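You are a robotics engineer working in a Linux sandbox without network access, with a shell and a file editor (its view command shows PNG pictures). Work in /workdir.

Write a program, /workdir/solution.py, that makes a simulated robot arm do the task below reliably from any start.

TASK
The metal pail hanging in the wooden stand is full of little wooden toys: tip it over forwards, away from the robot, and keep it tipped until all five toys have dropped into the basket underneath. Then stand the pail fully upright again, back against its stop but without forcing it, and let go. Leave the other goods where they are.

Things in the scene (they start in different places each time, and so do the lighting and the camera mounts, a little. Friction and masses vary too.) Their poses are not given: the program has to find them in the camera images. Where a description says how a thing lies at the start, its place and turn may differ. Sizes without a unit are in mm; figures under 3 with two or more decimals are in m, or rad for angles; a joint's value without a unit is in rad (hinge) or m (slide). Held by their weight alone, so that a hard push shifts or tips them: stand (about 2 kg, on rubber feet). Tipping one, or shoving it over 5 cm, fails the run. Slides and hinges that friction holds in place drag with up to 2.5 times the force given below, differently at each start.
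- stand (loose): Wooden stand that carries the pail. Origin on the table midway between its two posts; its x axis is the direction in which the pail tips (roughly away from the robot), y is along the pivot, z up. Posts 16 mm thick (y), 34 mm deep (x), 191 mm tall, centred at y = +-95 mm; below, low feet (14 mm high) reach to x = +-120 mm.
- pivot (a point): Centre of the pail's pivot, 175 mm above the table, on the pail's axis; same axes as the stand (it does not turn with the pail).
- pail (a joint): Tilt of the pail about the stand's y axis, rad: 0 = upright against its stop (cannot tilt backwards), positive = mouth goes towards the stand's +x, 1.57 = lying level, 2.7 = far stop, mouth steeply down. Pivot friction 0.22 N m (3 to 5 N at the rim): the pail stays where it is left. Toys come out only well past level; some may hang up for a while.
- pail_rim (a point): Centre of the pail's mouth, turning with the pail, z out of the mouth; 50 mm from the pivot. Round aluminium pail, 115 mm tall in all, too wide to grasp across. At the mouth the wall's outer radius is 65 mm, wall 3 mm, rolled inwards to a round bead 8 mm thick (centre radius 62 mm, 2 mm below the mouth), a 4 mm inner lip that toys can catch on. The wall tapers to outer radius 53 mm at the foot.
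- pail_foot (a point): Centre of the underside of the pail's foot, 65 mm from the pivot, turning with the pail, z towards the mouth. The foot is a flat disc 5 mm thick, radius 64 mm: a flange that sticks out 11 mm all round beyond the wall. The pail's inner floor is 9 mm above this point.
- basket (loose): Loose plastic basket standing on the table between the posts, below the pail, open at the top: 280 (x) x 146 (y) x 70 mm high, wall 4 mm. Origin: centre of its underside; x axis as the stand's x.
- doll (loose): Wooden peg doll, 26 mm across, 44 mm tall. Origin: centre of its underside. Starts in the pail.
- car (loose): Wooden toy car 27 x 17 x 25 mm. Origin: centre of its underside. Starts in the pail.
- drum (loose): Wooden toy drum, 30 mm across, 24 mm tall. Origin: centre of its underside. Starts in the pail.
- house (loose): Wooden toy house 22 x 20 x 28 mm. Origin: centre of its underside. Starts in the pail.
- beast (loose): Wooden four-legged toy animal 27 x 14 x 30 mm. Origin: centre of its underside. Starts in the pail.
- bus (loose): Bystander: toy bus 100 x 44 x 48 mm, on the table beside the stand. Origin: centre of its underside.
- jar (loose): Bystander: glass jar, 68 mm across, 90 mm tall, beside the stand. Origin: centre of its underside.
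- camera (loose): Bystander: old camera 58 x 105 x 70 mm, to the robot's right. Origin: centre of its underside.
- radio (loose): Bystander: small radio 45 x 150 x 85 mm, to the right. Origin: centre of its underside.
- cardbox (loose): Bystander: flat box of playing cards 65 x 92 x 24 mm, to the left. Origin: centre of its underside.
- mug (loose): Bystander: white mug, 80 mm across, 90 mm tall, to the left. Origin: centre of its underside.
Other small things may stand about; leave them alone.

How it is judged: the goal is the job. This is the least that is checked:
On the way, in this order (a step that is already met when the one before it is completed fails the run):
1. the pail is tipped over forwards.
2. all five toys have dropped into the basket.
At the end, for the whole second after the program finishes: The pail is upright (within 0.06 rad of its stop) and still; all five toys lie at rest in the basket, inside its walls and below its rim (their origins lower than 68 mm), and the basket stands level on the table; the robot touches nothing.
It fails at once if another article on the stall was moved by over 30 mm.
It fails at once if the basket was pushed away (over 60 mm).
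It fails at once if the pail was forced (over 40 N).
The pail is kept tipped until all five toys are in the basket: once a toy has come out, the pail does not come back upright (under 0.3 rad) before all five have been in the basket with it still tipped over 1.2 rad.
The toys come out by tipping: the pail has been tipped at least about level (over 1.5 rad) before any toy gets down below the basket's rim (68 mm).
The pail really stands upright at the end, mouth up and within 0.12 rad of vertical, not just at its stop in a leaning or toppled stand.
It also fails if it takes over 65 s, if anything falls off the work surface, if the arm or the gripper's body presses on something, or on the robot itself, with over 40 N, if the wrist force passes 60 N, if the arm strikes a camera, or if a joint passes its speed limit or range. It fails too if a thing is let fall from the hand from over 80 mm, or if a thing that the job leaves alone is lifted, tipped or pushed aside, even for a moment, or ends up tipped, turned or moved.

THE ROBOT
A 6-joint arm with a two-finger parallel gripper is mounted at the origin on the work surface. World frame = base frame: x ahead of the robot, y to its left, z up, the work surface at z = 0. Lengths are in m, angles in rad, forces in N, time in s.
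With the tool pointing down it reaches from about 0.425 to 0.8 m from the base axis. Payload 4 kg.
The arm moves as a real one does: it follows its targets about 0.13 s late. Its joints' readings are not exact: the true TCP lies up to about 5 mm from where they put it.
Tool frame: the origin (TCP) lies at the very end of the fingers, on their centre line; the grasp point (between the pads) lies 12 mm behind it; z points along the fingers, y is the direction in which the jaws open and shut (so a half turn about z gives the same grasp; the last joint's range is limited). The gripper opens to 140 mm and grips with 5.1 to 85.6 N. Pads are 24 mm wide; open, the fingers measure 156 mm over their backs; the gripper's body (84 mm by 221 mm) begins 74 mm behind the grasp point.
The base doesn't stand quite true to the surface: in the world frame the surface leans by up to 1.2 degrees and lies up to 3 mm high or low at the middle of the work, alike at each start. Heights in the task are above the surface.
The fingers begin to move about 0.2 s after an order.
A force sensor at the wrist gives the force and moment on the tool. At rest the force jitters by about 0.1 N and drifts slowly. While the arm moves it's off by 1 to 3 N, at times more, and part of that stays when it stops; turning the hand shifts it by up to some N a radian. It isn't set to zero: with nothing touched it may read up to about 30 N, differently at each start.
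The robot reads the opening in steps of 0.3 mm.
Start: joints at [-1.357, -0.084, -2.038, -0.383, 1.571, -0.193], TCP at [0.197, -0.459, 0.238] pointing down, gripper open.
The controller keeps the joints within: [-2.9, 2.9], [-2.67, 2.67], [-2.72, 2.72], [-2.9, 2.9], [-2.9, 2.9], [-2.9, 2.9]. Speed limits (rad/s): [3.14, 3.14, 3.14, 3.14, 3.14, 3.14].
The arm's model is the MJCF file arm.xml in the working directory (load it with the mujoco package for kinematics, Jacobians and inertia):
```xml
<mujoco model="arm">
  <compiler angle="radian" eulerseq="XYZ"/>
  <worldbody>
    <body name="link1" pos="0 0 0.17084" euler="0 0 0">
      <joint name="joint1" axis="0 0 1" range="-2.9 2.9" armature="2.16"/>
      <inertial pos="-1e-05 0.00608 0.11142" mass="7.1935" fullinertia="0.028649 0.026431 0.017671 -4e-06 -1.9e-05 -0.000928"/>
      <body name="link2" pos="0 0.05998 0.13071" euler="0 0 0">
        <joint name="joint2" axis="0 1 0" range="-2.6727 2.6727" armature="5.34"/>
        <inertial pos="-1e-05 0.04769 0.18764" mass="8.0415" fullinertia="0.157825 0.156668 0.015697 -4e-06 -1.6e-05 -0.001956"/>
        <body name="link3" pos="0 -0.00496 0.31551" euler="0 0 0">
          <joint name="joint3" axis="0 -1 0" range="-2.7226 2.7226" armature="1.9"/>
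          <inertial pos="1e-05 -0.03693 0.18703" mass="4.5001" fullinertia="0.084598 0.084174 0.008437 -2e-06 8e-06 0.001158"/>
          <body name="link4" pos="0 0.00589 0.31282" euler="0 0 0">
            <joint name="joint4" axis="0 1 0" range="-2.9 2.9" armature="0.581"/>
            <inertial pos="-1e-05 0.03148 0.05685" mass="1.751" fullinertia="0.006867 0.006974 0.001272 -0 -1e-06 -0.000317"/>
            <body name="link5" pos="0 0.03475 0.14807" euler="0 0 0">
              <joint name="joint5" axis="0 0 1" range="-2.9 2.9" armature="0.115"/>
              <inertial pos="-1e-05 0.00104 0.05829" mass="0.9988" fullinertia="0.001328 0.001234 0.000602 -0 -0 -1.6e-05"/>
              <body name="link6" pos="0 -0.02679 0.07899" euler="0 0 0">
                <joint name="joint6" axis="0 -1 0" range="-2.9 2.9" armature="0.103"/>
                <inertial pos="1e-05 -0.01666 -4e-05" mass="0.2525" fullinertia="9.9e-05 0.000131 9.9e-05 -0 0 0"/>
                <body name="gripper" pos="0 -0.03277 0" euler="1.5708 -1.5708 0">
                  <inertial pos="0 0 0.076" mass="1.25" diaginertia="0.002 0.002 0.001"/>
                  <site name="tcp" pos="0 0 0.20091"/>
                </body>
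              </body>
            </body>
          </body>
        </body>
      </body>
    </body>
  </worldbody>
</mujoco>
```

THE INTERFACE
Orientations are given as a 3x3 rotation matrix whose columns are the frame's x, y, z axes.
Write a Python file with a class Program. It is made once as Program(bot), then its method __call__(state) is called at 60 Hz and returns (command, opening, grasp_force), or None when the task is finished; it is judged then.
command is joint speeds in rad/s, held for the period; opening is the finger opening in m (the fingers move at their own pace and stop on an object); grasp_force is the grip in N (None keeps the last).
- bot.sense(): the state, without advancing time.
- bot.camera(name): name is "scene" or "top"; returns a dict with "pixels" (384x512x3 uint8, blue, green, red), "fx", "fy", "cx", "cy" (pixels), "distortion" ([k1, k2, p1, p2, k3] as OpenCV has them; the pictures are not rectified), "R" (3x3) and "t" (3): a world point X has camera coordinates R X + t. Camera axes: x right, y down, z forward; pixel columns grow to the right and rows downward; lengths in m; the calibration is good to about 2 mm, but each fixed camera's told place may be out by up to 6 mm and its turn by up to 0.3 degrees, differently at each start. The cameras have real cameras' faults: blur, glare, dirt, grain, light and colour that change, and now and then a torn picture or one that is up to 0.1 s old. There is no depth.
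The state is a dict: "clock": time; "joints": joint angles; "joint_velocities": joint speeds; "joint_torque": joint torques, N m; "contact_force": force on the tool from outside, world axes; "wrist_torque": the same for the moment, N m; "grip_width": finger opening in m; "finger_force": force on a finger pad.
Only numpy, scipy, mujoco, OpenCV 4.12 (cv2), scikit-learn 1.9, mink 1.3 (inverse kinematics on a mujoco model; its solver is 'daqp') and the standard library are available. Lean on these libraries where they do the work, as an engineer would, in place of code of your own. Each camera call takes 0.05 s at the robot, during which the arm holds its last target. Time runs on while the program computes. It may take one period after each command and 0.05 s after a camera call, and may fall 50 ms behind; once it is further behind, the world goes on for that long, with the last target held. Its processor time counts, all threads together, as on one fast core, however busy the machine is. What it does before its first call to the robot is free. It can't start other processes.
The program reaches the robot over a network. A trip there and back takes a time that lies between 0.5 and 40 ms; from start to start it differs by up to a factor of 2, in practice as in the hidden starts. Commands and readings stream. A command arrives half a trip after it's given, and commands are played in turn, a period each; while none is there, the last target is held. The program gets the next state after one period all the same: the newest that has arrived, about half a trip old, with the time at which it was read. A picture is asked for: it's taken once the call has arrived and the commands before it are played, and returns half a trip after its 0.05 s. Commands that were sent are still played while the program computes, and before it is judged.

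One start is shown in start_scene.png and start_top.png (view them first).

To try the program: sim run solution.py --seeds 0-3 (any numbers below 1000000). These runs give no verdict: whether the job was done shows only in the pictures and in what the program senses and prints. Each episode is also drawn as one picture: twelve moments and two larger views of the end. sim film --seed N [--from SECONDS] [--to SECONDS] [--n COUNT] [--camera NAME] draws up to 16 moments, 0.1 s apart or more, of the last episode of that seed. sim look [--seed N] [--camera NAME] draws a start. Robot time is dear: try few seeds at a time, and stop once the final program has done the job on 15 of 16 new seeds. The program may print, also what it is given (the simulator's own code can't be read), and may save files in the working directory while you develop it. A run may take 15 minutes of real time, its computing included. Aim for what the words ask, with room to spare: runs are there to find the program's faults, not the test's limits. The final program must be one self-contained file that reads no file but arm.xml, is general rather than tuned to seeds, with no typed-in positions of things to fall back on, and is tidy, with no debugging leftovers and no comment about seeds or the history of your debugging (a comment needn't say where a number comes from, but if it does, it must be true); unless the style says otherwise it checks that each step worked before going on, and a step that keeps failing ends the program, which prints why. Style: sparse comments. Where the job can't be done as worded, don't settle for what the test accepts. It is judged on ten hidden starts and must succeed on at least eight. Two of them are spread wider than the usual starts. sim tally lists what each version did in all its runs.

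View /workdir/start_scene.png

View /workdir/start_top.png

```bash
cd /workdir; ls -la; cat arm.xml; sim --help; sim run --help; sim look --help; sim film --help; nproc
```

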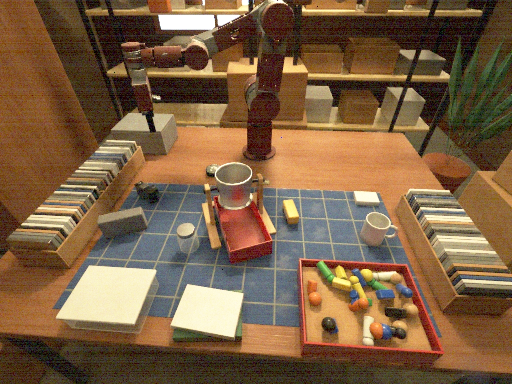

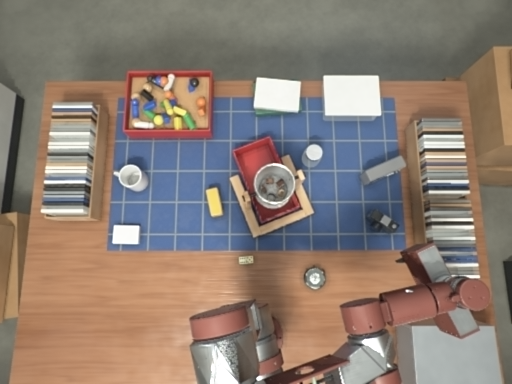

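```text
total 656
drwxr-xr-x  3 agent agent   4096 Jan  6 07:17 .
drwxr-xr-x 23 root  root    4096 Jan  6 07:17 ..
-rw-r--r--  1 agent agent   2104 Jan  1  1970 arm.xml
drwxr-xr-x  2 agent agent   4096 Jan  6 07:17 pics
-rw-r--r--  1 agent agent 422272 Jan  1  1970 start_scene.png
-rw-r--r--  1 agent agent 225674 Jan  1  1970 start_top.png
<mujoco model="arm">
  <compiler angle="radian" eulerseq="XYZ"/>
  <worldbody>
    <body name="link1" pos="0 0 0.17084" euler="0 0 0">
      <joint name="joint1" axis="0 0 1" range="-2.9 2.9" armature="2.16"/>
      <inertial pos="-1e-05 0.00608 0.11142" mass="7.1935" fullinertia="0.028649 0.026431 0.017671 -4e-06 -1.9e-05 -0.000928"/>
      <body name="link2" pos="0 0.05998 0.13071" euler="0 0 0">
        <joint name="joint2" axis="0 1 0" range="-2.6727 2.6727" armature="5.34"/>
        <inertial pos="-1e-05 0.04769 0.18764" mass="8.0415" fullinertia="0.157825 0.156668 0.015697 -4e-06 -1.6e-05 -0.001956"/>
        <body name="link3" pos="0 -0.00496 0.31551" euler="0 0 0">
          <joint name="joint3" axis="0 -1 0" range="-2.7226 2.7226" armature="1.9"/>
          <inertial pos="1e-05 -0.03693 0.18703" mass="4.5001" fullinertia="0.084598 0.084174 0.008437 -2e-06 8e-06 0.001158"/>
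          <body name="link4" pos="0 0.00589 0.31282" euler="0 0 0">
            <joint name="joint4" axis="0 1 0" range="-2.9 2.9" armature="0.581"/>
            <inertial pos="-1e-05 0.03148 0.05685" mass="1.751" fullinertia="0.006867 0.006974 0.001272 -0 -1e-06 -0.000317"/>
            <body name="link5" pos="0 0.03475 0.14807" euler="0 0 0">
              <joint name="joint5" axis="0 0 1" range="-2.9 2.9" armature="0.115"/>
              <inertial pos="-1e-05 0.00104 0.05829" mass="0.9988" fullinertia="0.001328 0.001234 0.000602 -0 -0 -1.6e-05"/>
              <body name="link6" pos="0 -0.02679 0.07899" euler="0 0 0">
                <joint name="joint6" axis="0 -1 0" range="-2.9 2.9" armature="0.103"/>
                <inertial pos="1e-05 -0.01666 -4e-05" mass="0.2525" fullinertia="9.9e-05 0.000131 9.9e-05 -0 0 0"/>
                <body name="gripper" pos="0 -0.03277 0" euler="1.5708 -1.5708 0">
                  <inertial pos="0 0 0.076" mass="1.25" diaginertia="0.002 0.002 0.001"/>
                  <site name="tcp" pos="0 0 0.20091"/>
                </body>
              </body>
            </body>
          </body>
        </body>
      </body>
    </body>
  </worldbody>
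</mujoco>usage: sim [-h] {run,look,film,tally} ...

positional arguments:
  {run,look,film,tally}

options:
  -h, --help            show this help message and exit
usage: sim run [-h] [--seeds SEEDS] [--film] program

positional arguments:
  program

options:
  -h, --help     show this help message and exit
  --seeds SEEDS
  --film
usage: sim look [-h] [--seed SEED] [--camera CAMERA]

options:
  -h, --help       show this help message and exit
  --seed SEED
  --camera CAMERA
usage: sim film [-h] [--seed SEED] [--from START] [--to STOP] [--n N]
                [--camera CAMERA]

options:
  -h, --help       show this help message and exit
  --seed SEED
  --from START
  --to STOP
  --n N
  --camera CAMERA
4
```

```bash
cd /workdir; mkdir -p dev data; cat > dev/cap.py <<'E'
import numpy as np, pickle, os, time
class Program:
    def __init__(self, bot):
        self.bot=bot
    def __call__(self, s):
        d={'state':s}
        for n in ('scene','top'):
            d[n]=[self.bot.camera(n) for _ in range(3)]
        k=0
        name='data/cap_%d.pkl'%int(time.time()*1000)
        pickle.dump(d,open(name,'wb'))
        print(name)
        print(s)
        for n in ('scene','top'):
            print({k:v for k,v in d[n][0].items() if k!='pixels'})
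        return None
E
sim run dev/cap.py --seeds 0-1; ls data pics; sim look --seed 2
python -c "
import cv2
a=cv2.imread('start_scene.png')[140:280,170:320];b=cv2.imread('start_top.png')[120:260,195:345]
import numpy as np
cv2.imwrite('dev/z.png',cv2.resize(np.hstack([a,b]),None,fx=5,fy=5,interpolation=cv2.INTER_CUBIC))"
```

View /workdir/dev/z.png

```text
seed 0: ran (1.72 s)
  peaks (forces smoothed over 0.04 s; joint_speed as a share of its limit): {'wrist_N': 0.45, 'joint_speed': 0.0}
  printed:
    data/cap_1799219866514.pkl
    {'clock': 0.0, 'joints': array([-1.35740007, -0.07937   , -2.04722639, -0.37870722,  1.57081221,
           -0.19250777]), 'joint_velocities': array([ 0.00020335, -0.00303735,  0.00264154, -0.0040769 , -0.00271179,
           -0.00018607]), 'joint_torque': array([-1.00632188e-01, -2.28000745e+01,  2.60343931e+01, -6.14864328e+00,
           -8.09765344e-03,  2.58090894e-02]), 'contact_force': array([ 2.89983597,  5.4053262 , -9.04319412]), 'wrist_torque': array([ 0.16904081, -0.01271228,  0.04776885]), 'finger_force': 0.0, 'grip_width': 0.14048000000000002}
    {'fx': 262.3644444444445, 'fy': 262.3644444444445, 'cx': 255.5, 'cy': 191.5, 'distortion': array([-0.0058,  0.0002,  0.    ,  0.    ,  0.    ]), 'R': array([[-0.09044306,  0.99574684,  0.01755822],
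           [ 0.67016956,  0.07389358, -0.73852048],
           [-0.73667688, -0.05502707, -0.67400238]]), 't': array([ 0.02844176, -0.22512888,  1.40648276])}
    {'fx': 351.8186666666667, 'fy': 351.8186666666667, 'cx': 255.5, 'cy': 191.5, 'distortion': array([-0.05,  0.06,  0.  ,  0.  ,  0.  ]), 'R': array([[-0.02556053, -0.99958897, -0.01298253],
           [-0.97824932,  0.02768486, -0.20557678],
           [ 0.2058517 ,  0.0074455 , -0.97855487]]), 't': array([0.01256743, 0.52254063, 1.18272749])}
seed 1: ran (1.83 s)
  peaks (forces smoothed over 0.04 s; joint_speed as a share of its limit): {'wrist_N': 0.45, 'joint_speed': 0.0}
  printed:
    data/cap_1799219866540.pkl
    {'clock': 0.0, 'joints': array([-1.35739682, -0.07936702, -2.04723093, -0.37871046,  1.57081313,
           -0.19249917]), 'joint_velocities': array([-0.00139059, -0.00191374,  0.0029815 , -0.00321352,  0.00172365,
            0.00182511]), 'joint_torque': array([ -0.08675817, -22.88397062,  26.06605838,  -6.13914195,
             0.06260123,   0.05979663]), 'contact_force': array([ 0.75848458, -5.27294993, -2.33514478]), 'wrist_torque': array([0.02146871, 0.00797322, 0.00608201]), 'finger_force': 0.0, 'grip_width': 0.14048000000000002}
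    {'fx': 262.3644444444445, 'fy': 262.3644444444445, 'cx': 255.5, 'cy': 191.5, 'distortion': array([-0.0058,  0.0002,  0.    ,  0.    ,  0.    ]), 'R': array([[-0.04791558,  0.99870407,  0.01715433],
           [ 0.65315161,  0.04432103, -0.75592898],
           [-0.75570965, -0.02501639, -0.65442884]]), 't': array([ 0.00200021, -0.218375  ,  1.38937162])}
    {'fx': 351.8186666666667, 'fy': 351.8186666666667, 'cx': 255.5, 'cy': 191.5, 'distortion': array([-0.05,  0.06,  0.  ,  0.  ,  0.  ]), 'R': array([[-0.04045363, -0.9989984 , -0.01912347],
           [-0.97628486,  0.04359317, -0.21205545],
           [ 0.21267671,  0.01009154, -0.97707051]]), 't': array([0.03401805, 0.51666792, 1.20421058])}
2 run
data:
cap_1799219866514.pkl
cap_1799219866540.pkl

pics:
picture: /workdir/pics/look_1.png
```

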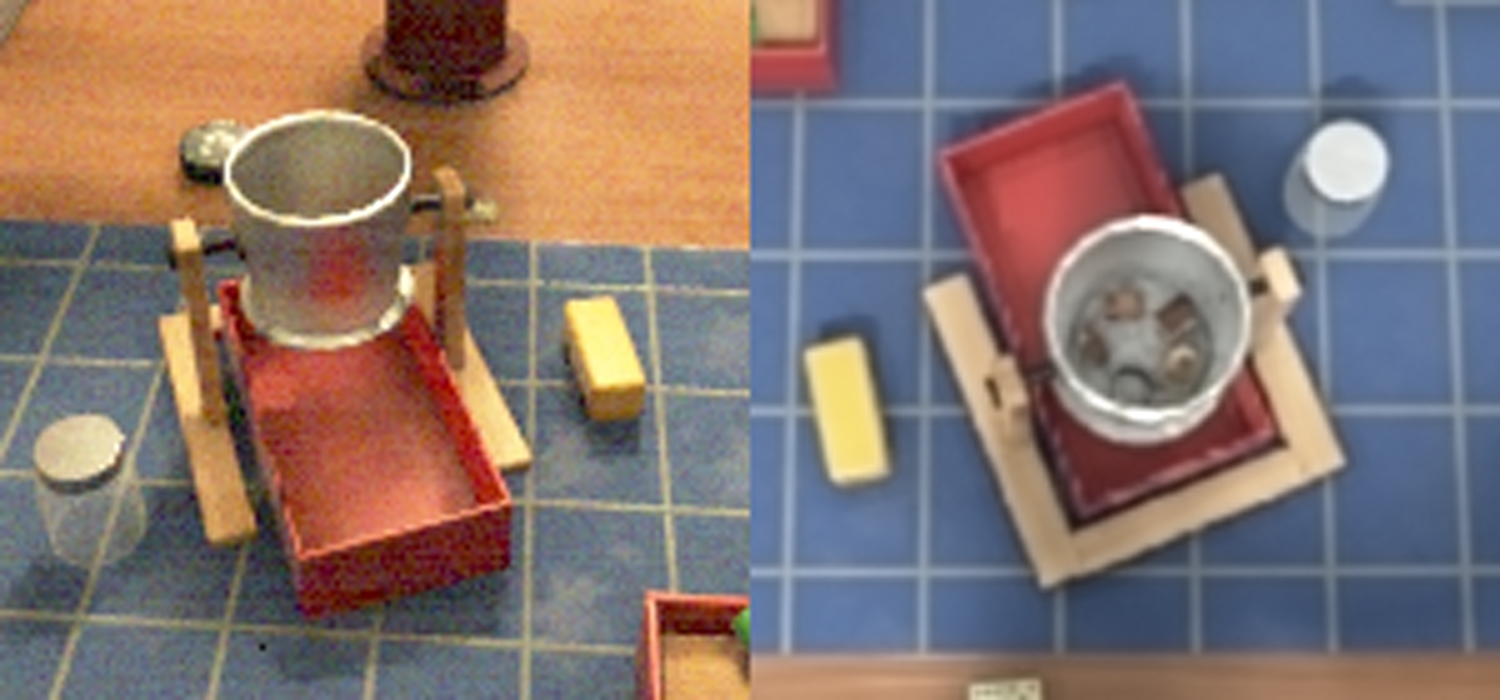

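```bash
cd /workdir; sed -i '/print(s)/,/k!=/d' dev/cap.py; cat dev/cap.py; sim run dev/cap.py --seeds 2-15 | grep -c ran; python -c "
import pickle,glob,cv2,numpy as np
fs=sorted(glob.glob('data/cap_*'))
T=[];S=[]
for f in fs:
    d=pickle.load(open(f,'rb'))
    T.append(d['top'][0]['pixels'][90:290,160:360]);S.append(d['scene'][0]['pixels'][120:320,150:350])
for n,L in(('t',T),('s',S)):
    cv2.imwrite('dev/%s.png'%n,cv2.resize(np.vstack([np.hstack(L[i:i+4]) for i in range(0,16,4)]),None,fx=2,fy=2,interpolation=cv2.INTER_CUBIC))
"; ls pics
```

View /workdir/dev/t.png

View /workdir/dev/s.png

View /workdir/pics/look_1.png

```text
import numpy as np, pickle, os, time
class Program:
    def __init__(self, bot):
        self.bot=bot
    def __call__(self, s):
        d={'state':s}
        for n in ('scene','top'):
            d[n]=[self.bot.camera(n) for _ in range(3)]
        k=0
        name='data/cap_%d.pkl'%int(time.time()*1000)
        pickle.dump(d,open(name,'wb'))
        print(name)
        return None
14
look_1.png
```

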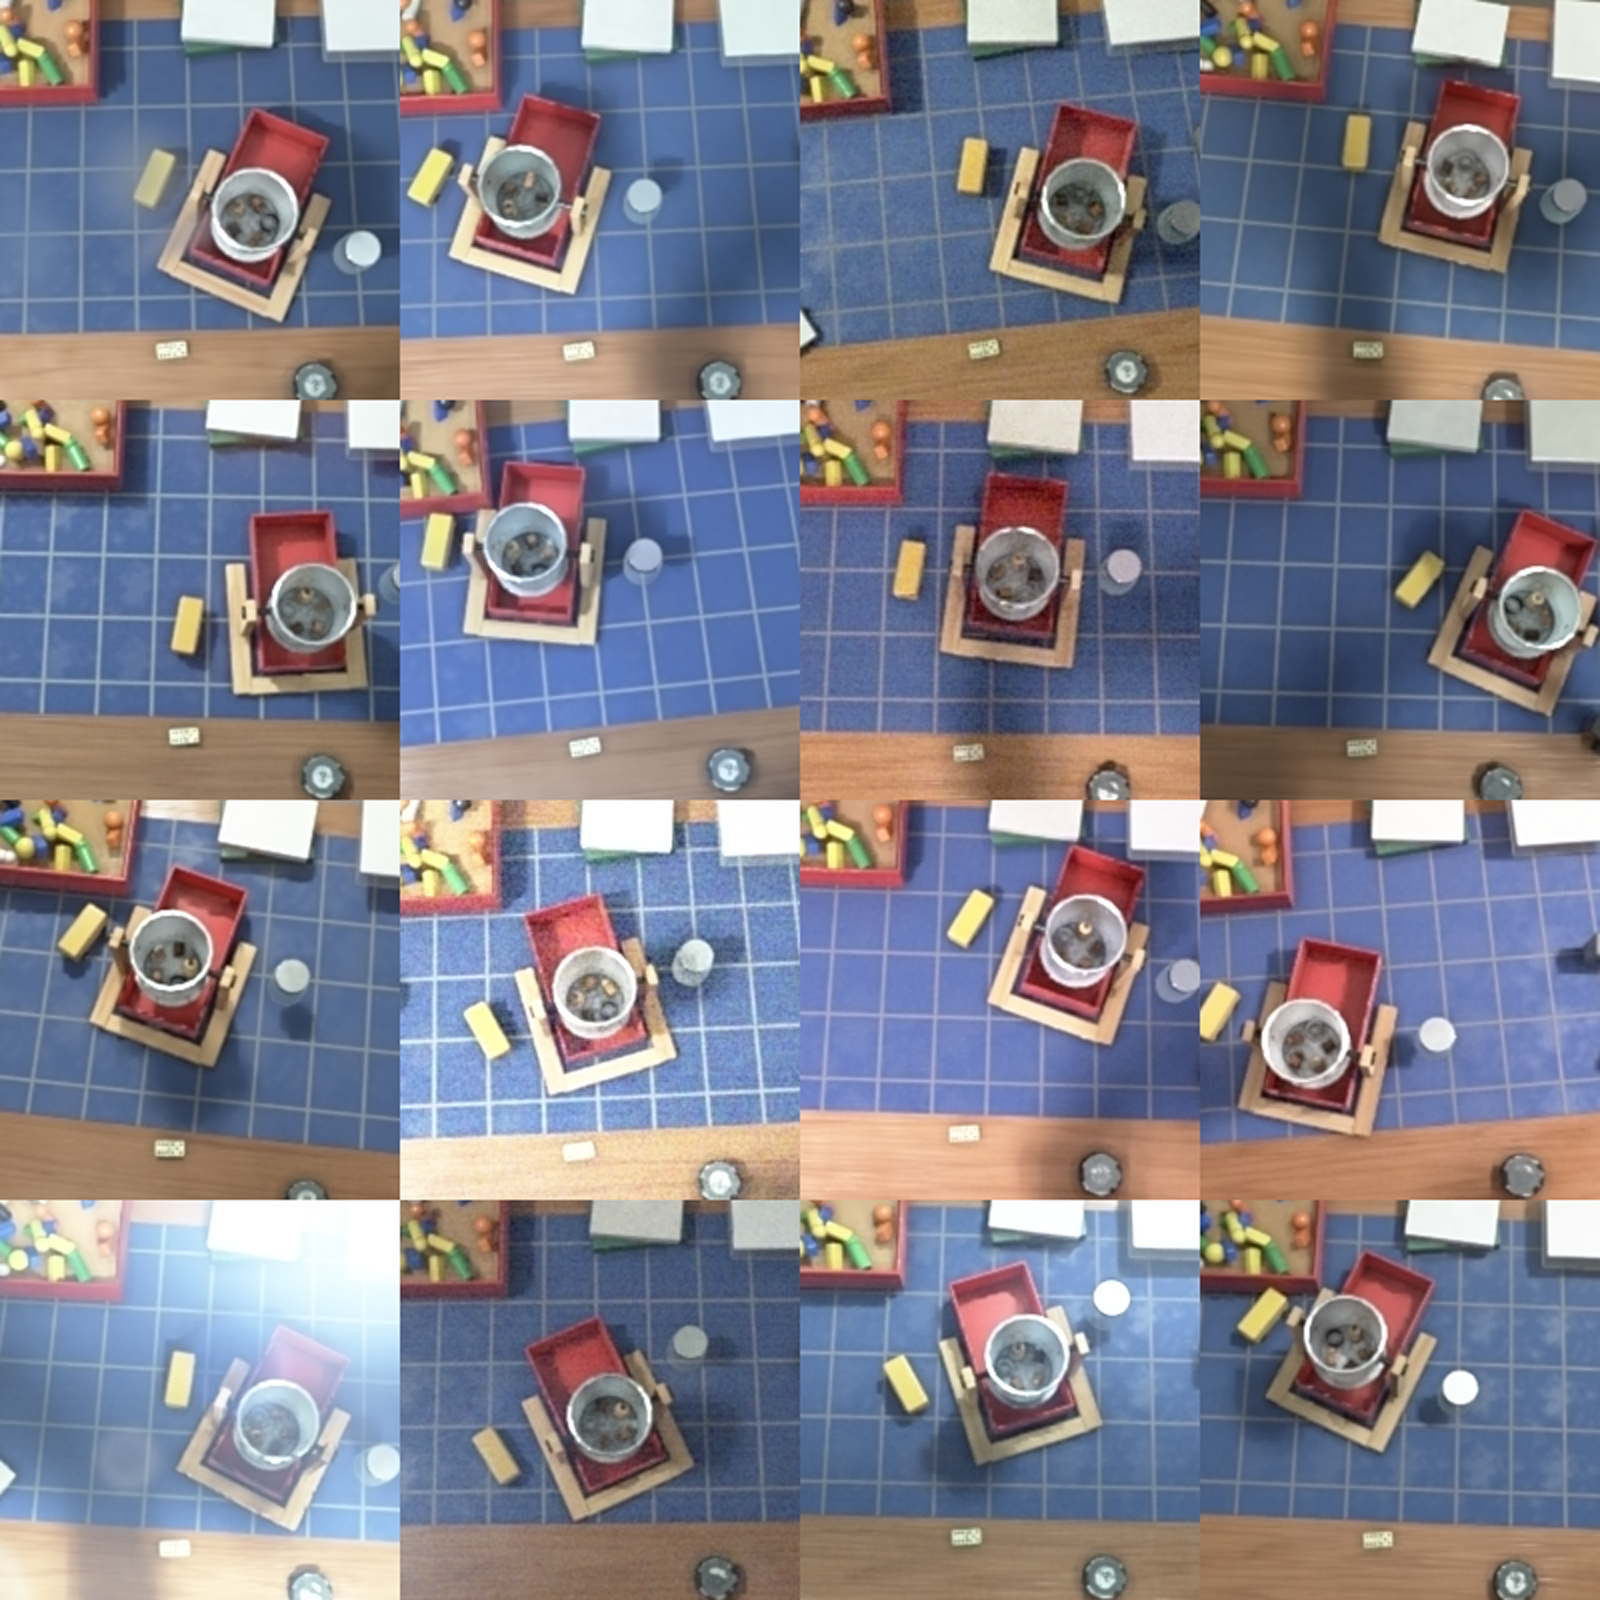

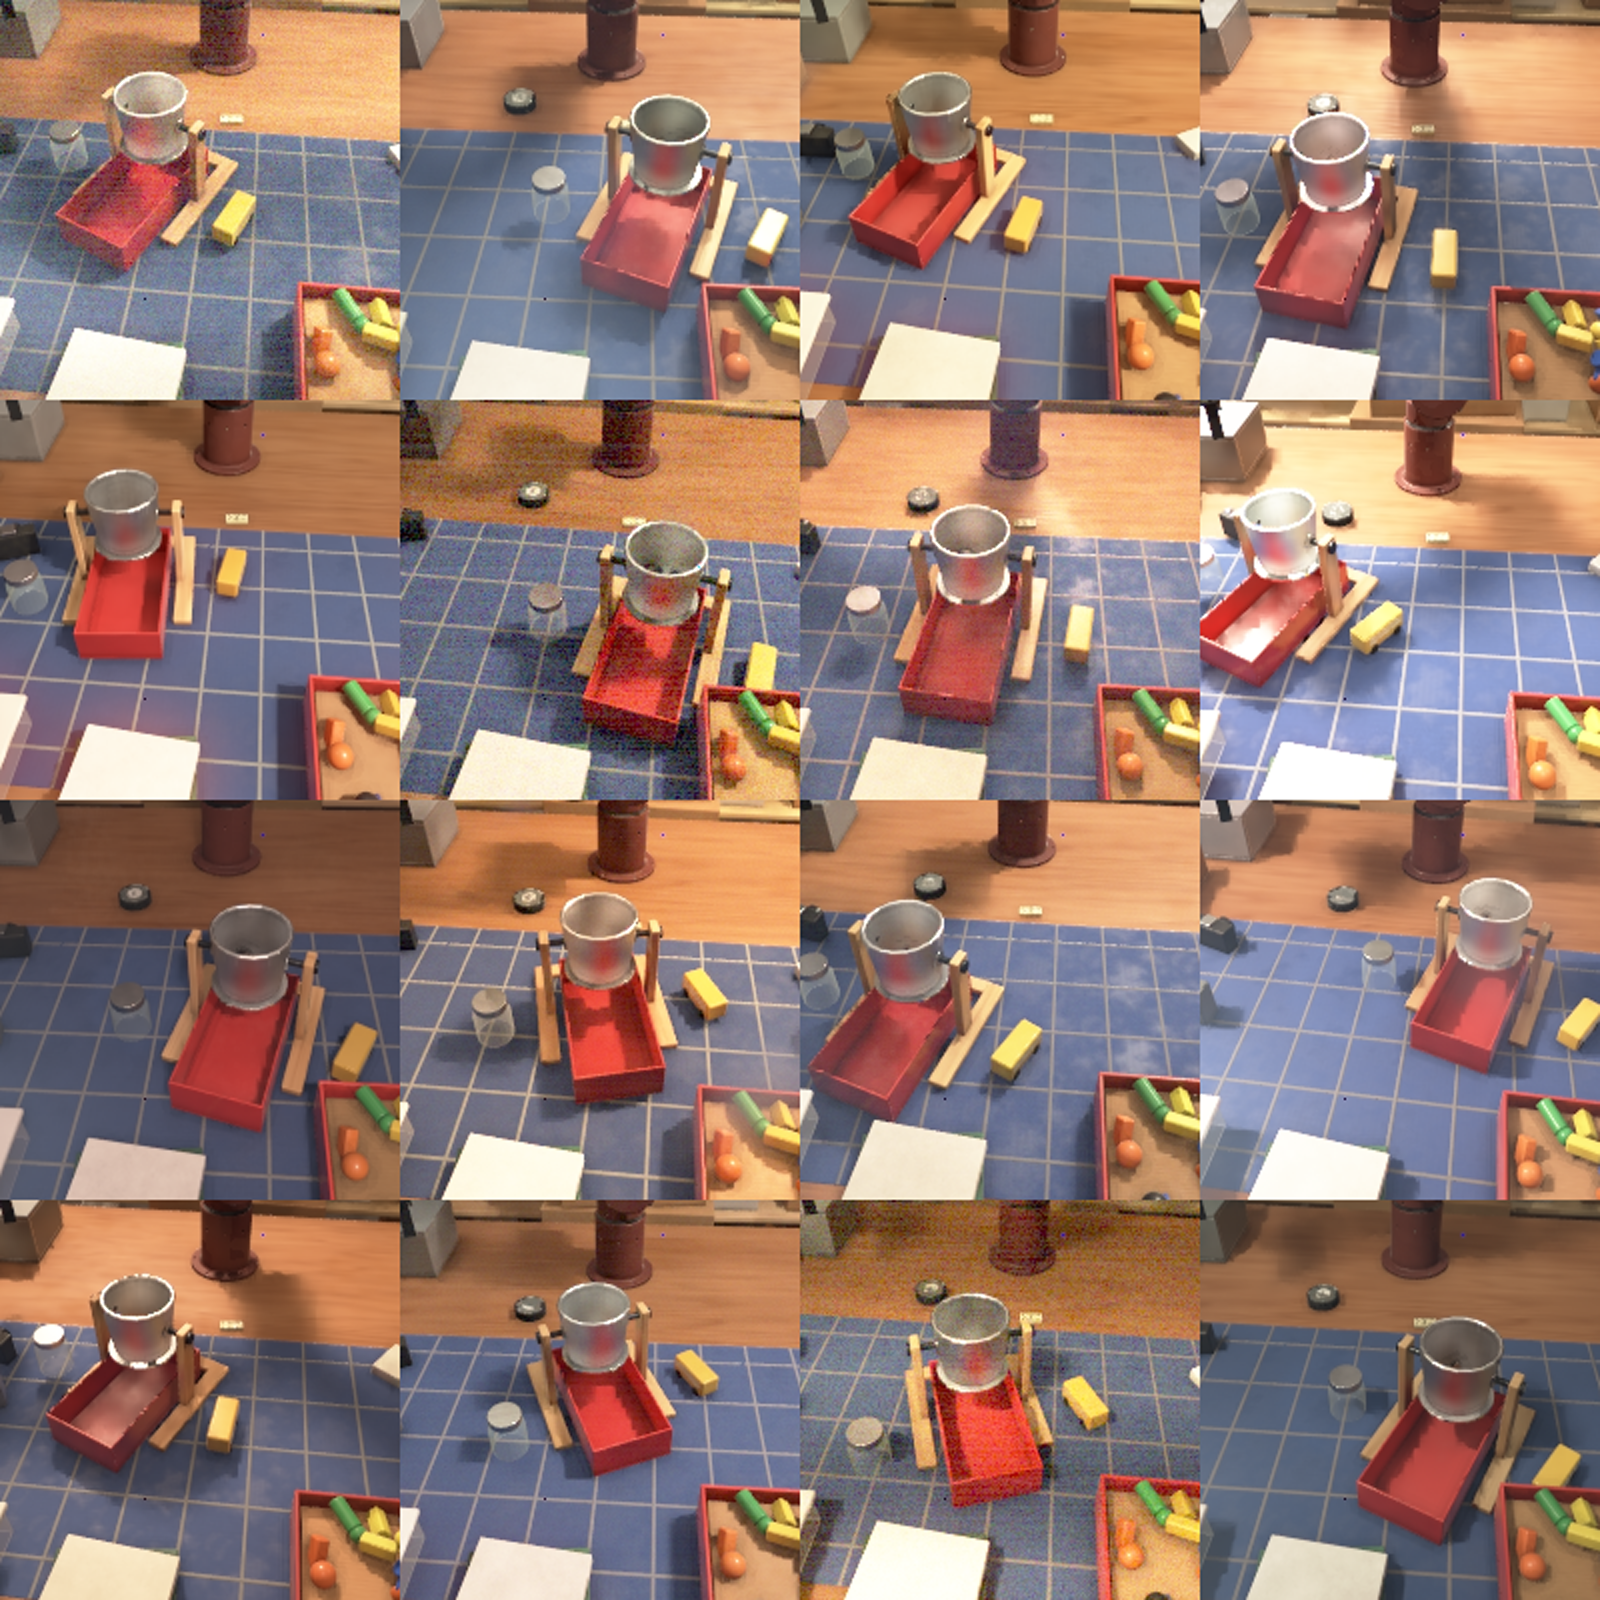

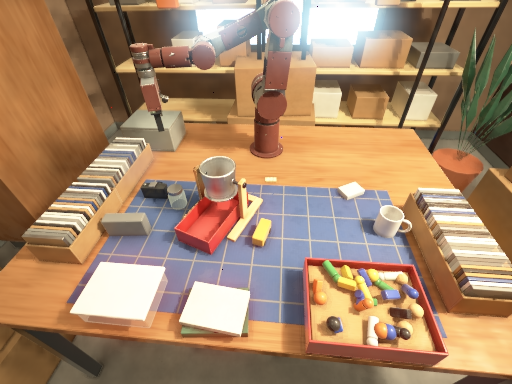

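```bash
cd /workdir; cat > dev/p0.py <<'E'
import pickle,glob,cv2,numpy as np
def proj(c,P):
    X=P@c['R'].T+c['t'];u=X[...,:2]/X[...,2:];r=(u*u).sum(-1,keepdims=True);k=c['distortion']
    return u*(1+k[0]*r+k[1]*r*r)*[c['fx'],c['fy']]+[c['cx'],c['cy']]
def rect(c,img,xs,ys,z):
    P=np.stack(np.broadcast_arrays(xs[:,None],ys[None],z),-1);u=proj(c,P).astype('f4')
    return cv2.remap(img,u[...,0],u[...,1],cv2.INTER_CUBIC)
fs=sorted(glob.glob('data/cap_*'));out=[]
xs=np.arange(.35,.9,.002);ys=np.arange(-.35,.35,.002)
g=np.arange(-40,41)*.002;r=np.hypot(g[:,None],g[None])
K=np.exp(-((r-.062)/.003)**2);K/=K.sum();K2=np.exp(-((r-.053)/.003)**2)+np.exp(-((r-.071)/.003)**2);K-=K2/K2.sum()
for f in fs:
    d=pickle.load(open(f,'rb'));res=[]
    for n in('top','scene'):
        im=np.median([c['pixels'] for c in d[n]],0).astype('f4')
        R=rect(d[n][0],im.min(2),xs,ys,.224);s=cv2.filter2D(R,-1,K)
        i,j=np.unravel_index(s.argmax(),s.shape);m=s.max();s[max(0,i-10):i+10,max(0,j-10):j+10]=0
        res+=[xs[i],ys[j],m,s.max()]
    print(np.round(res,3))
    im=np.median([c['pixels'] for c in d['top']],0).astype('u1')
    o=rect(d['top'][0],im,res[0]+np.arange(-.2,.22,.001),res[1]+np.arange(-.2,.2,.001),.014)
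    out.append(o)
cv2.imwrite('dev/z.png',cv2.resize(np.vstack([np.hstack([out[4],out[5]]),np.hstack([out[6],out[3]])]),None,fx=1.5,fy=1.5))
E
python dev/p0.py
```

View /workdir/dev/z.png

```text
[ 0.474 -0.098 86.197 21.486  0.462 -0.1   82.999 18.909]
[ 0.516  0.124 75.258 29.471  0.524  0.114 93.553 22.867]
[ 0.482 -0.144 81.286 25.282  0.482 -0.136 55.029 18.688]
[ 5.60000e-01 -9.60000e-02  8.19810e+01  2.34130e+01  5.56000e-01
 -1.02000e-01  1.02111e+02  2.29530e+01]
[ 0.474 -0.166 86.718 26.933  0.478 -0.16  52.146 19.926]
[ 0.588  0.096 81.877 24.349  0.586  0.094 81.533 24.649]
[ 5.5000e-01 -4.2000e-02  6.3990e+01  1.8905e+01  5.5400e-01 -4.2000e-02
  9.7632e+01  2.3031e+01]
[ 0.486 -0.24  79.418 20.068  0.498 -0.234 81.386 23.856]
[5.66000e-01 6.20000e-02 1.08598e+02 2.52990e+01 5.58000e-01 6.60000e-02
 5.27840e+01 1.13960e+01]
[ 0.522  0.    82.143 25.578  0.514  0.    67.212 19.241]
[ 0.584 -0.148 86.91  26.447  0.59  -0.142 79.887 20.   ]
[ 0.438  0.14  90.954 25.246  0.444  0.136 62.7   18.277]
[  0.464  -0.116  35.817  17.695   0.468  -0.12  104.363  35.361]
[ 4.7000e-01 -1.4000e-02  7.5217e+01  2.5042e+01  4.6400e-01 -1.8000e-02
  6.2898e+01  1.7055e+01]
[ 5.4600e-01 -5.0000e-02  9.1989e+01  2.6439e+01  5.5000e-01 -5.2000e-02
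  6.1063e+01  1.9122e+01]
[ 0.582  0.1   87.731 27.637  0.584  0.098 53.925 15.068]
```

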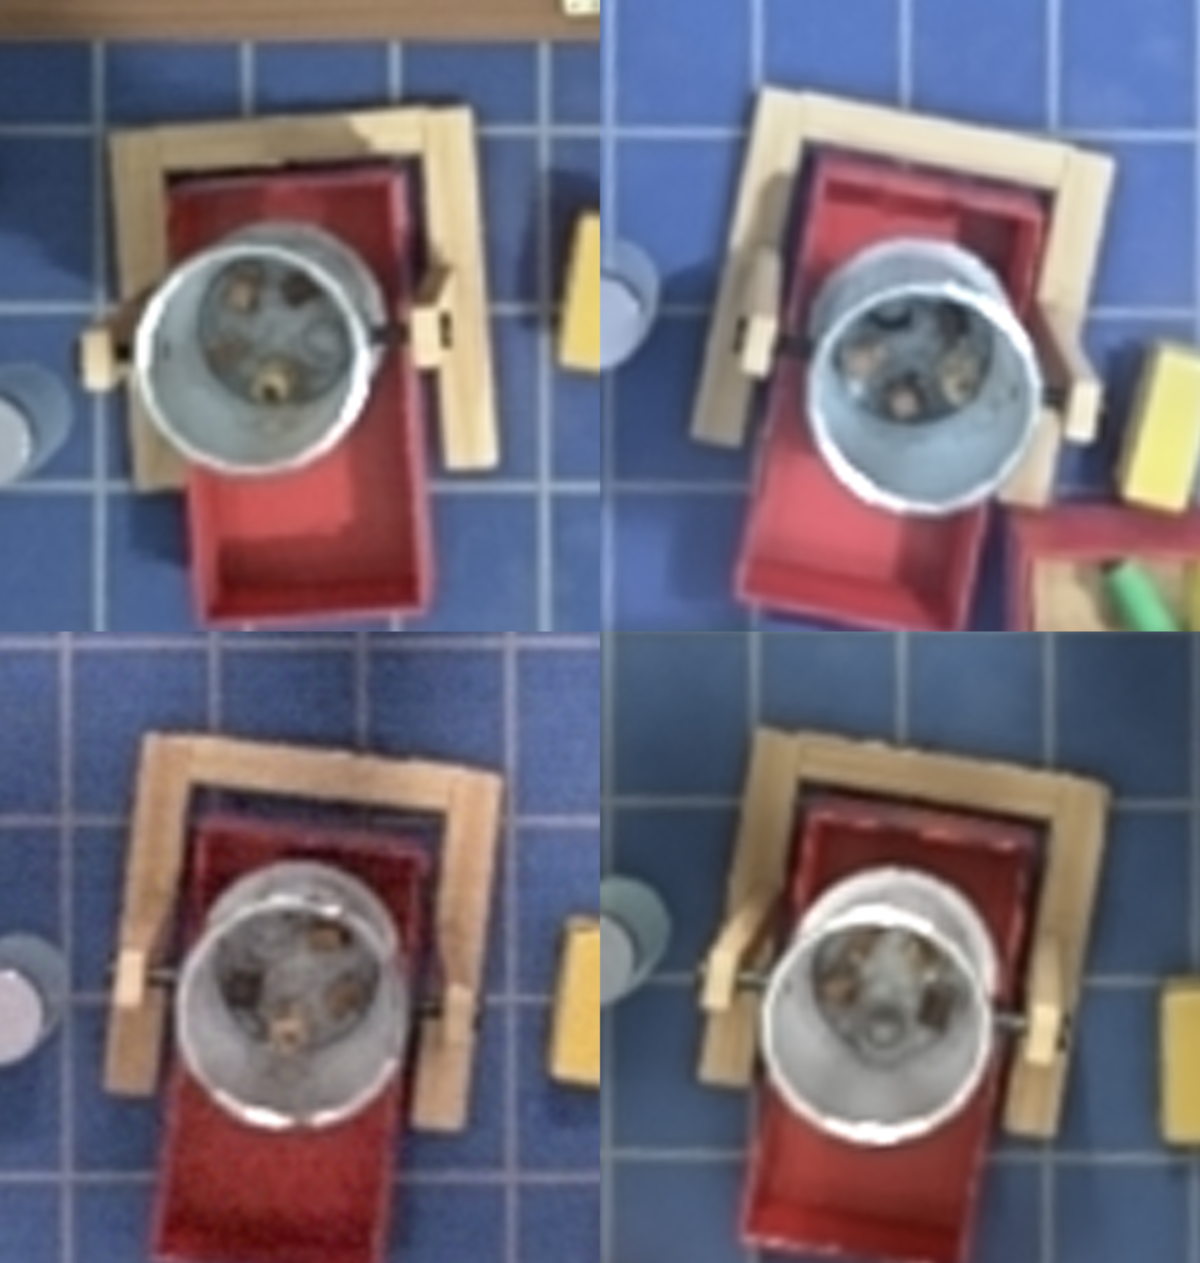

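```bash
cd /workdir; cat > dev/vis.py <<'E'
import cv2, numpy as np
from scipy import ndimage, optimize
PIVOT_HEIGHT=.175
BEAD_RING, BEAD_Z, BEAD_RADIUS = .062,.048,.004
BASE_HALF, BASE_HEIGHT = .12,.014

def rot_y(a):
    return np.array([[np.cos(a), 0, np.sin(a)], [0, 1, 0], [-np.sin(a), 0, np.cos(a)]])
def rot_z(a):
    return np.array([[np.cos(a), -np.sin(a), 0], [np.sin(a), np.cos(a), 0], [0, 0, 1]])

class View:
    def __init__(self, shots):
        self.cal = shots[0]
        self.image = np.median([s["pixels"] for s in shots], axis=0).astype(np.float32)
        self.eye = -self.cal["R"].T @ self.cal["t"]

    def project(self, points):
        c = self.cal
        local = points @ c["R"].T + c["t"]
        uv = local[..., :2] / local[..., 2:]
        r2 = (uv * uv).sum(-1, keepdims=True)
        k1, k2, _, _, k3 = c["distortion"]
        return uv * (1 + r2 * (k1 + r2 * (k2 + r2 * k3))) * [c["fx"], c["fy"]] + [c["cx"], c["cy"]]

    def sample(self, channel, points):
        uv = self.project(points)
        return ndimage.map_coordinates(channel, [uv[..., 1], uv[..., 0]], order=1, mode="nearest")

def find_rim(views):
    step=.002
    xs, ys = np.arange(.25, .9, step), np.arange(-.45, .45, step)
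    z=PIVOT_HEIGHT+BEAD_Z
    plane = np.stack(np.broadcast_arrays(xs[:, None], ys[None], z), -1)
    g = np.arange(-40, 41) * step
    r = np.hypot(g[:, None], g[None])
    def ring(radius):
        k = np.exp(-((r - radius) / .003) ** 2)
        return k / k.sum()
    kernel = ring(BEAD_RING) - (ring(BEAD_RING - .009) + ring(BEAD_RING + .009)) / 2
    maps = [cv2.filter2D(v.sample(v.image.min(2), plane), -1, kernel) for v in views]
    joint = sum(ndimage.maximum_filter(m, 11) / m.std() for m in maps)
    i, j = np.unravel_index(joint.argmax(), joint.shape)
    near = np.hypot(xs[:, None] - xs[i], ys[None] - ys[j]) < .03
    out=[]
    for m in maps:
        a,b=np.unravel_index((m*near).argmax(),m.shape)
        w=np.maximum(m*near-.7*m[a,b],0)
        out.append((plane*w[...,None]).sum((0,1))/w.sum())
    return out, joint[i,j]/joint[~ndimage.binary_dilation(near,iterations=5)].max()

def find_yaw(views, rims):
    along = np.linspace(-.11, .11, 23)
    edge = np.full_like(along, BASE_HALF)
    outline = np.concatenate([np.c_[along, edge], np.c_[along, -edge], np.c_[-edge, along]])
    outward = np.repeat([[0, 1], [0, -1], [-1, 0]], len(along), axis=0)
    g = np.arange(-.008, .0081, .002)
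    shifts = np.stack(np.meshgrid(g, g), -1).reshape(-1, 1, 2)
    flat = np.stack([outline - .004 * outward + shifts, outline + .004 * outward + shifts])
    points = np.insert(flat, 2, BASE_HEIGHT, axis=-1)
    yaws = np.radians(np.arange(-60, 60.1, 1))
    S=[]
    for v, rim in zip(views, rims):
        blue, green, red = np.log(v.image + 20).transpose(2, 0, 1)
        woodiness = (red + green) / 2 - blue
        s=[]
        for yaw in yaws:
            inside, outside = v.sample(woodiness, points @ rot_z(yaw).T + [rim[0], rim[1], 0])
            s.append(np.clip(inside - outside, -.4, .4).mean(-1).max())
        S.append(s)
    S=np.array(S);t=S.sum(0);w=np.maximum(t-.9*t.max(),0)
    return (yaws*w).sum()/w.sum(),np.degrees(yaws[S.argmax(1)]),S.max(1),t[abs(yaws-yaws[t.argmax()])>.2].max()/t.max()
if __name__=='__main__':
    import pickle,glob,time
    np.set_printoptions(precision=3,suppress=True)
    for f in sorted(glob.glob('data/cap_*')):
        d=pickle.load(open(f,'rb'));t=time.process_time()
        V=[View(d[n]) for n in('top','scene')]
        r,q=find_rim(V);y=find_yaw(V,r)
        print(r[0],1000*(r[1]-r[0]),round(q,2),round(np.degrees(y[0]),1),y[1:],round(np.degrees(np.arctan2(r[0][1],r[0][0]))),round(time.process_time()-t,2))
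    print(V[0].eye,V[1].eye)
E
python dev/vis.py
python -c "
import mujoco,numpy as np
m=mujoco.MjModel.from_xml_path('arm.xml');d=mujoco.MjData(m);d.qpos[:]=[-1.357, -0.084, -2.038, -0.383, 1.571, -0.193];mujoco.mj_forward(m,d);print(d.site_xpos,d.site_xmat.reshape(3,3),d.xpos)"
```

```text
[ 0.475 -0.097  0.223] [-14.715  -2.243  -0.   ] 4.66 -25.4 (array([-25., -26.]), array([0.206, 0.18 ], dtype=float32), np.float32(0.5510538)) -12 0.33
[0.516 0.124 0.223] [  6.057 -10.15    0.   ] 4.96 -19.2 (array([-19., -19.]), array([0.201, 0.234], dtype=float32), np.float32(0.42970034)) 13 0.33
[ 0.482 -0.144  0.223] [-2.039  7.734  0.   ] 3.72 -21.4 (array([-22., -21.]), array([0.226, 0.224], dtype=float32), np.float32(0.4606491)) -17 0.33
[ 0.561 -0.096  0.223] [-6.69  -5.998  0.   ] 4.71 -9.1 (array([-9., -9.]), array([0.222, 0.221], dtype=float32), np.float32(0.44569483)) -10 0.33
[ 0.475 -0.166  0.223] [3.073 4.881 0.   ] 3.31 4.4 (array([4., 4.]), array([0.212, 0.243], dtype=float32), np.float32(0.49003688)) -19 0.34
[0.588 0.096 0.223] [-2.342 -2.091  0.   ] 4.16 -10.9 (array([-11., -10.]), array([0.231, 0.248], dtype=float32), np.float32(0.50979644)) 9 0.36
[ 0.55  -0.042  0.223] [ 3.035 -0.406 -0.   ] 4.38 -6.4 (array([-6., -6.]), array([0.236, 0.223], dtype=float32), np.float32(0.4735672)) -4 0.34
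[ 0.486 -0.239  0.223] [10.324  4.773  0.   ] 4.56 -23.1 (array([-23., -23.]), array([0.211, 0.234], dtype=float32), np.float32(0.49364462)) -26 0.34
[0.566 0.062 0.223] [-9.81   4.715  0.   ] 5.73 -14.3 (array([-14., -14.]), array([0.215, 0.242], dtype=float32), np.float32(0.5103798)) 6 0.32
[ 0.522 -0.     0.223] [-9.877  1.088  0.   ] 3.4 14.4 (array([14., 14.]), array([0.173, 0.258], dtype=float32), np.float32(0.517553)) 0 0.34
[ 0.584 -0.148  0.223] [ 4.053  4.866 -0.   ] 4.28 -18.7 (array([-18., -19.]), array([0.231, 0.232], dtype=float32), np.float32(0.43249172)) -14 0.34
[0.438 0.139 0.223] [ 5.132 -2.575  0.   ] 4.67 -16.7 (array([-18., -16.]), array([0.186, 0.22 ], dtype=float32), np.float32(0.45919013)) 18 0.34
[ 0.464 -0.116  0.223] [ 1.915 -4.854  0.   ] 3.71 -24.5 (array([-25., -25.]), array([0.145, 0.224], dtype=float32), np.float32(0.47577807)) -14 0.33
[ 0.47  -0.015  0.223] [-8.424 -2.688 -0.   ] 4.01 24.1 (array([24., 24.]), array([0.185, 0.238], dtype=float32), np.float32(0.5315533)) -2 0.35
[ 0.547 -0.05   0.223] [ 1.399 -2.575  0.   ] 4.86 18.6 (array([19., 19.]), array([0.19 , 0.269], dtype=float32), np.float32(0.500563)) -5 0.34
[0.583 0.101 0.223] [-1.127 -3.309  0.   ] 5.44 -23.5 (array([-24., -23.]), array([0.183, 0.211], dtype=float32), np.float32(0.5044602)) 10 0.35
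[0.258 0.004 1.291] [1.191 0.041 0.752]
[[ 0.19764002 -0.45918779  0.23846987]] [[ 3.95665752e-01 -9.18394571e-01  1.59195913e-04]
 [-9.18394570e-01 -3.95665710e-01  2.43703040e-04]
 [-1.60827185e-04 -2.42629608e-04 -9.99999958e-01]] [[ 0.          0.          0.        ]
 [ 0.          0.          0.17084   ]
 [ 0.0586144   0.01272604  0.30155   ]
 [ 0.0481508   0.03754265  0.61594754]
 [ 0.11546431 -0.24473373  0.49898611]
 [ 0.18083935 -0.38205959  0.49895595]
 [ 0.19760293 -0.4592447   0.47214986]
 [ 0.19760804 -0.45923676  0.43937986]]
```

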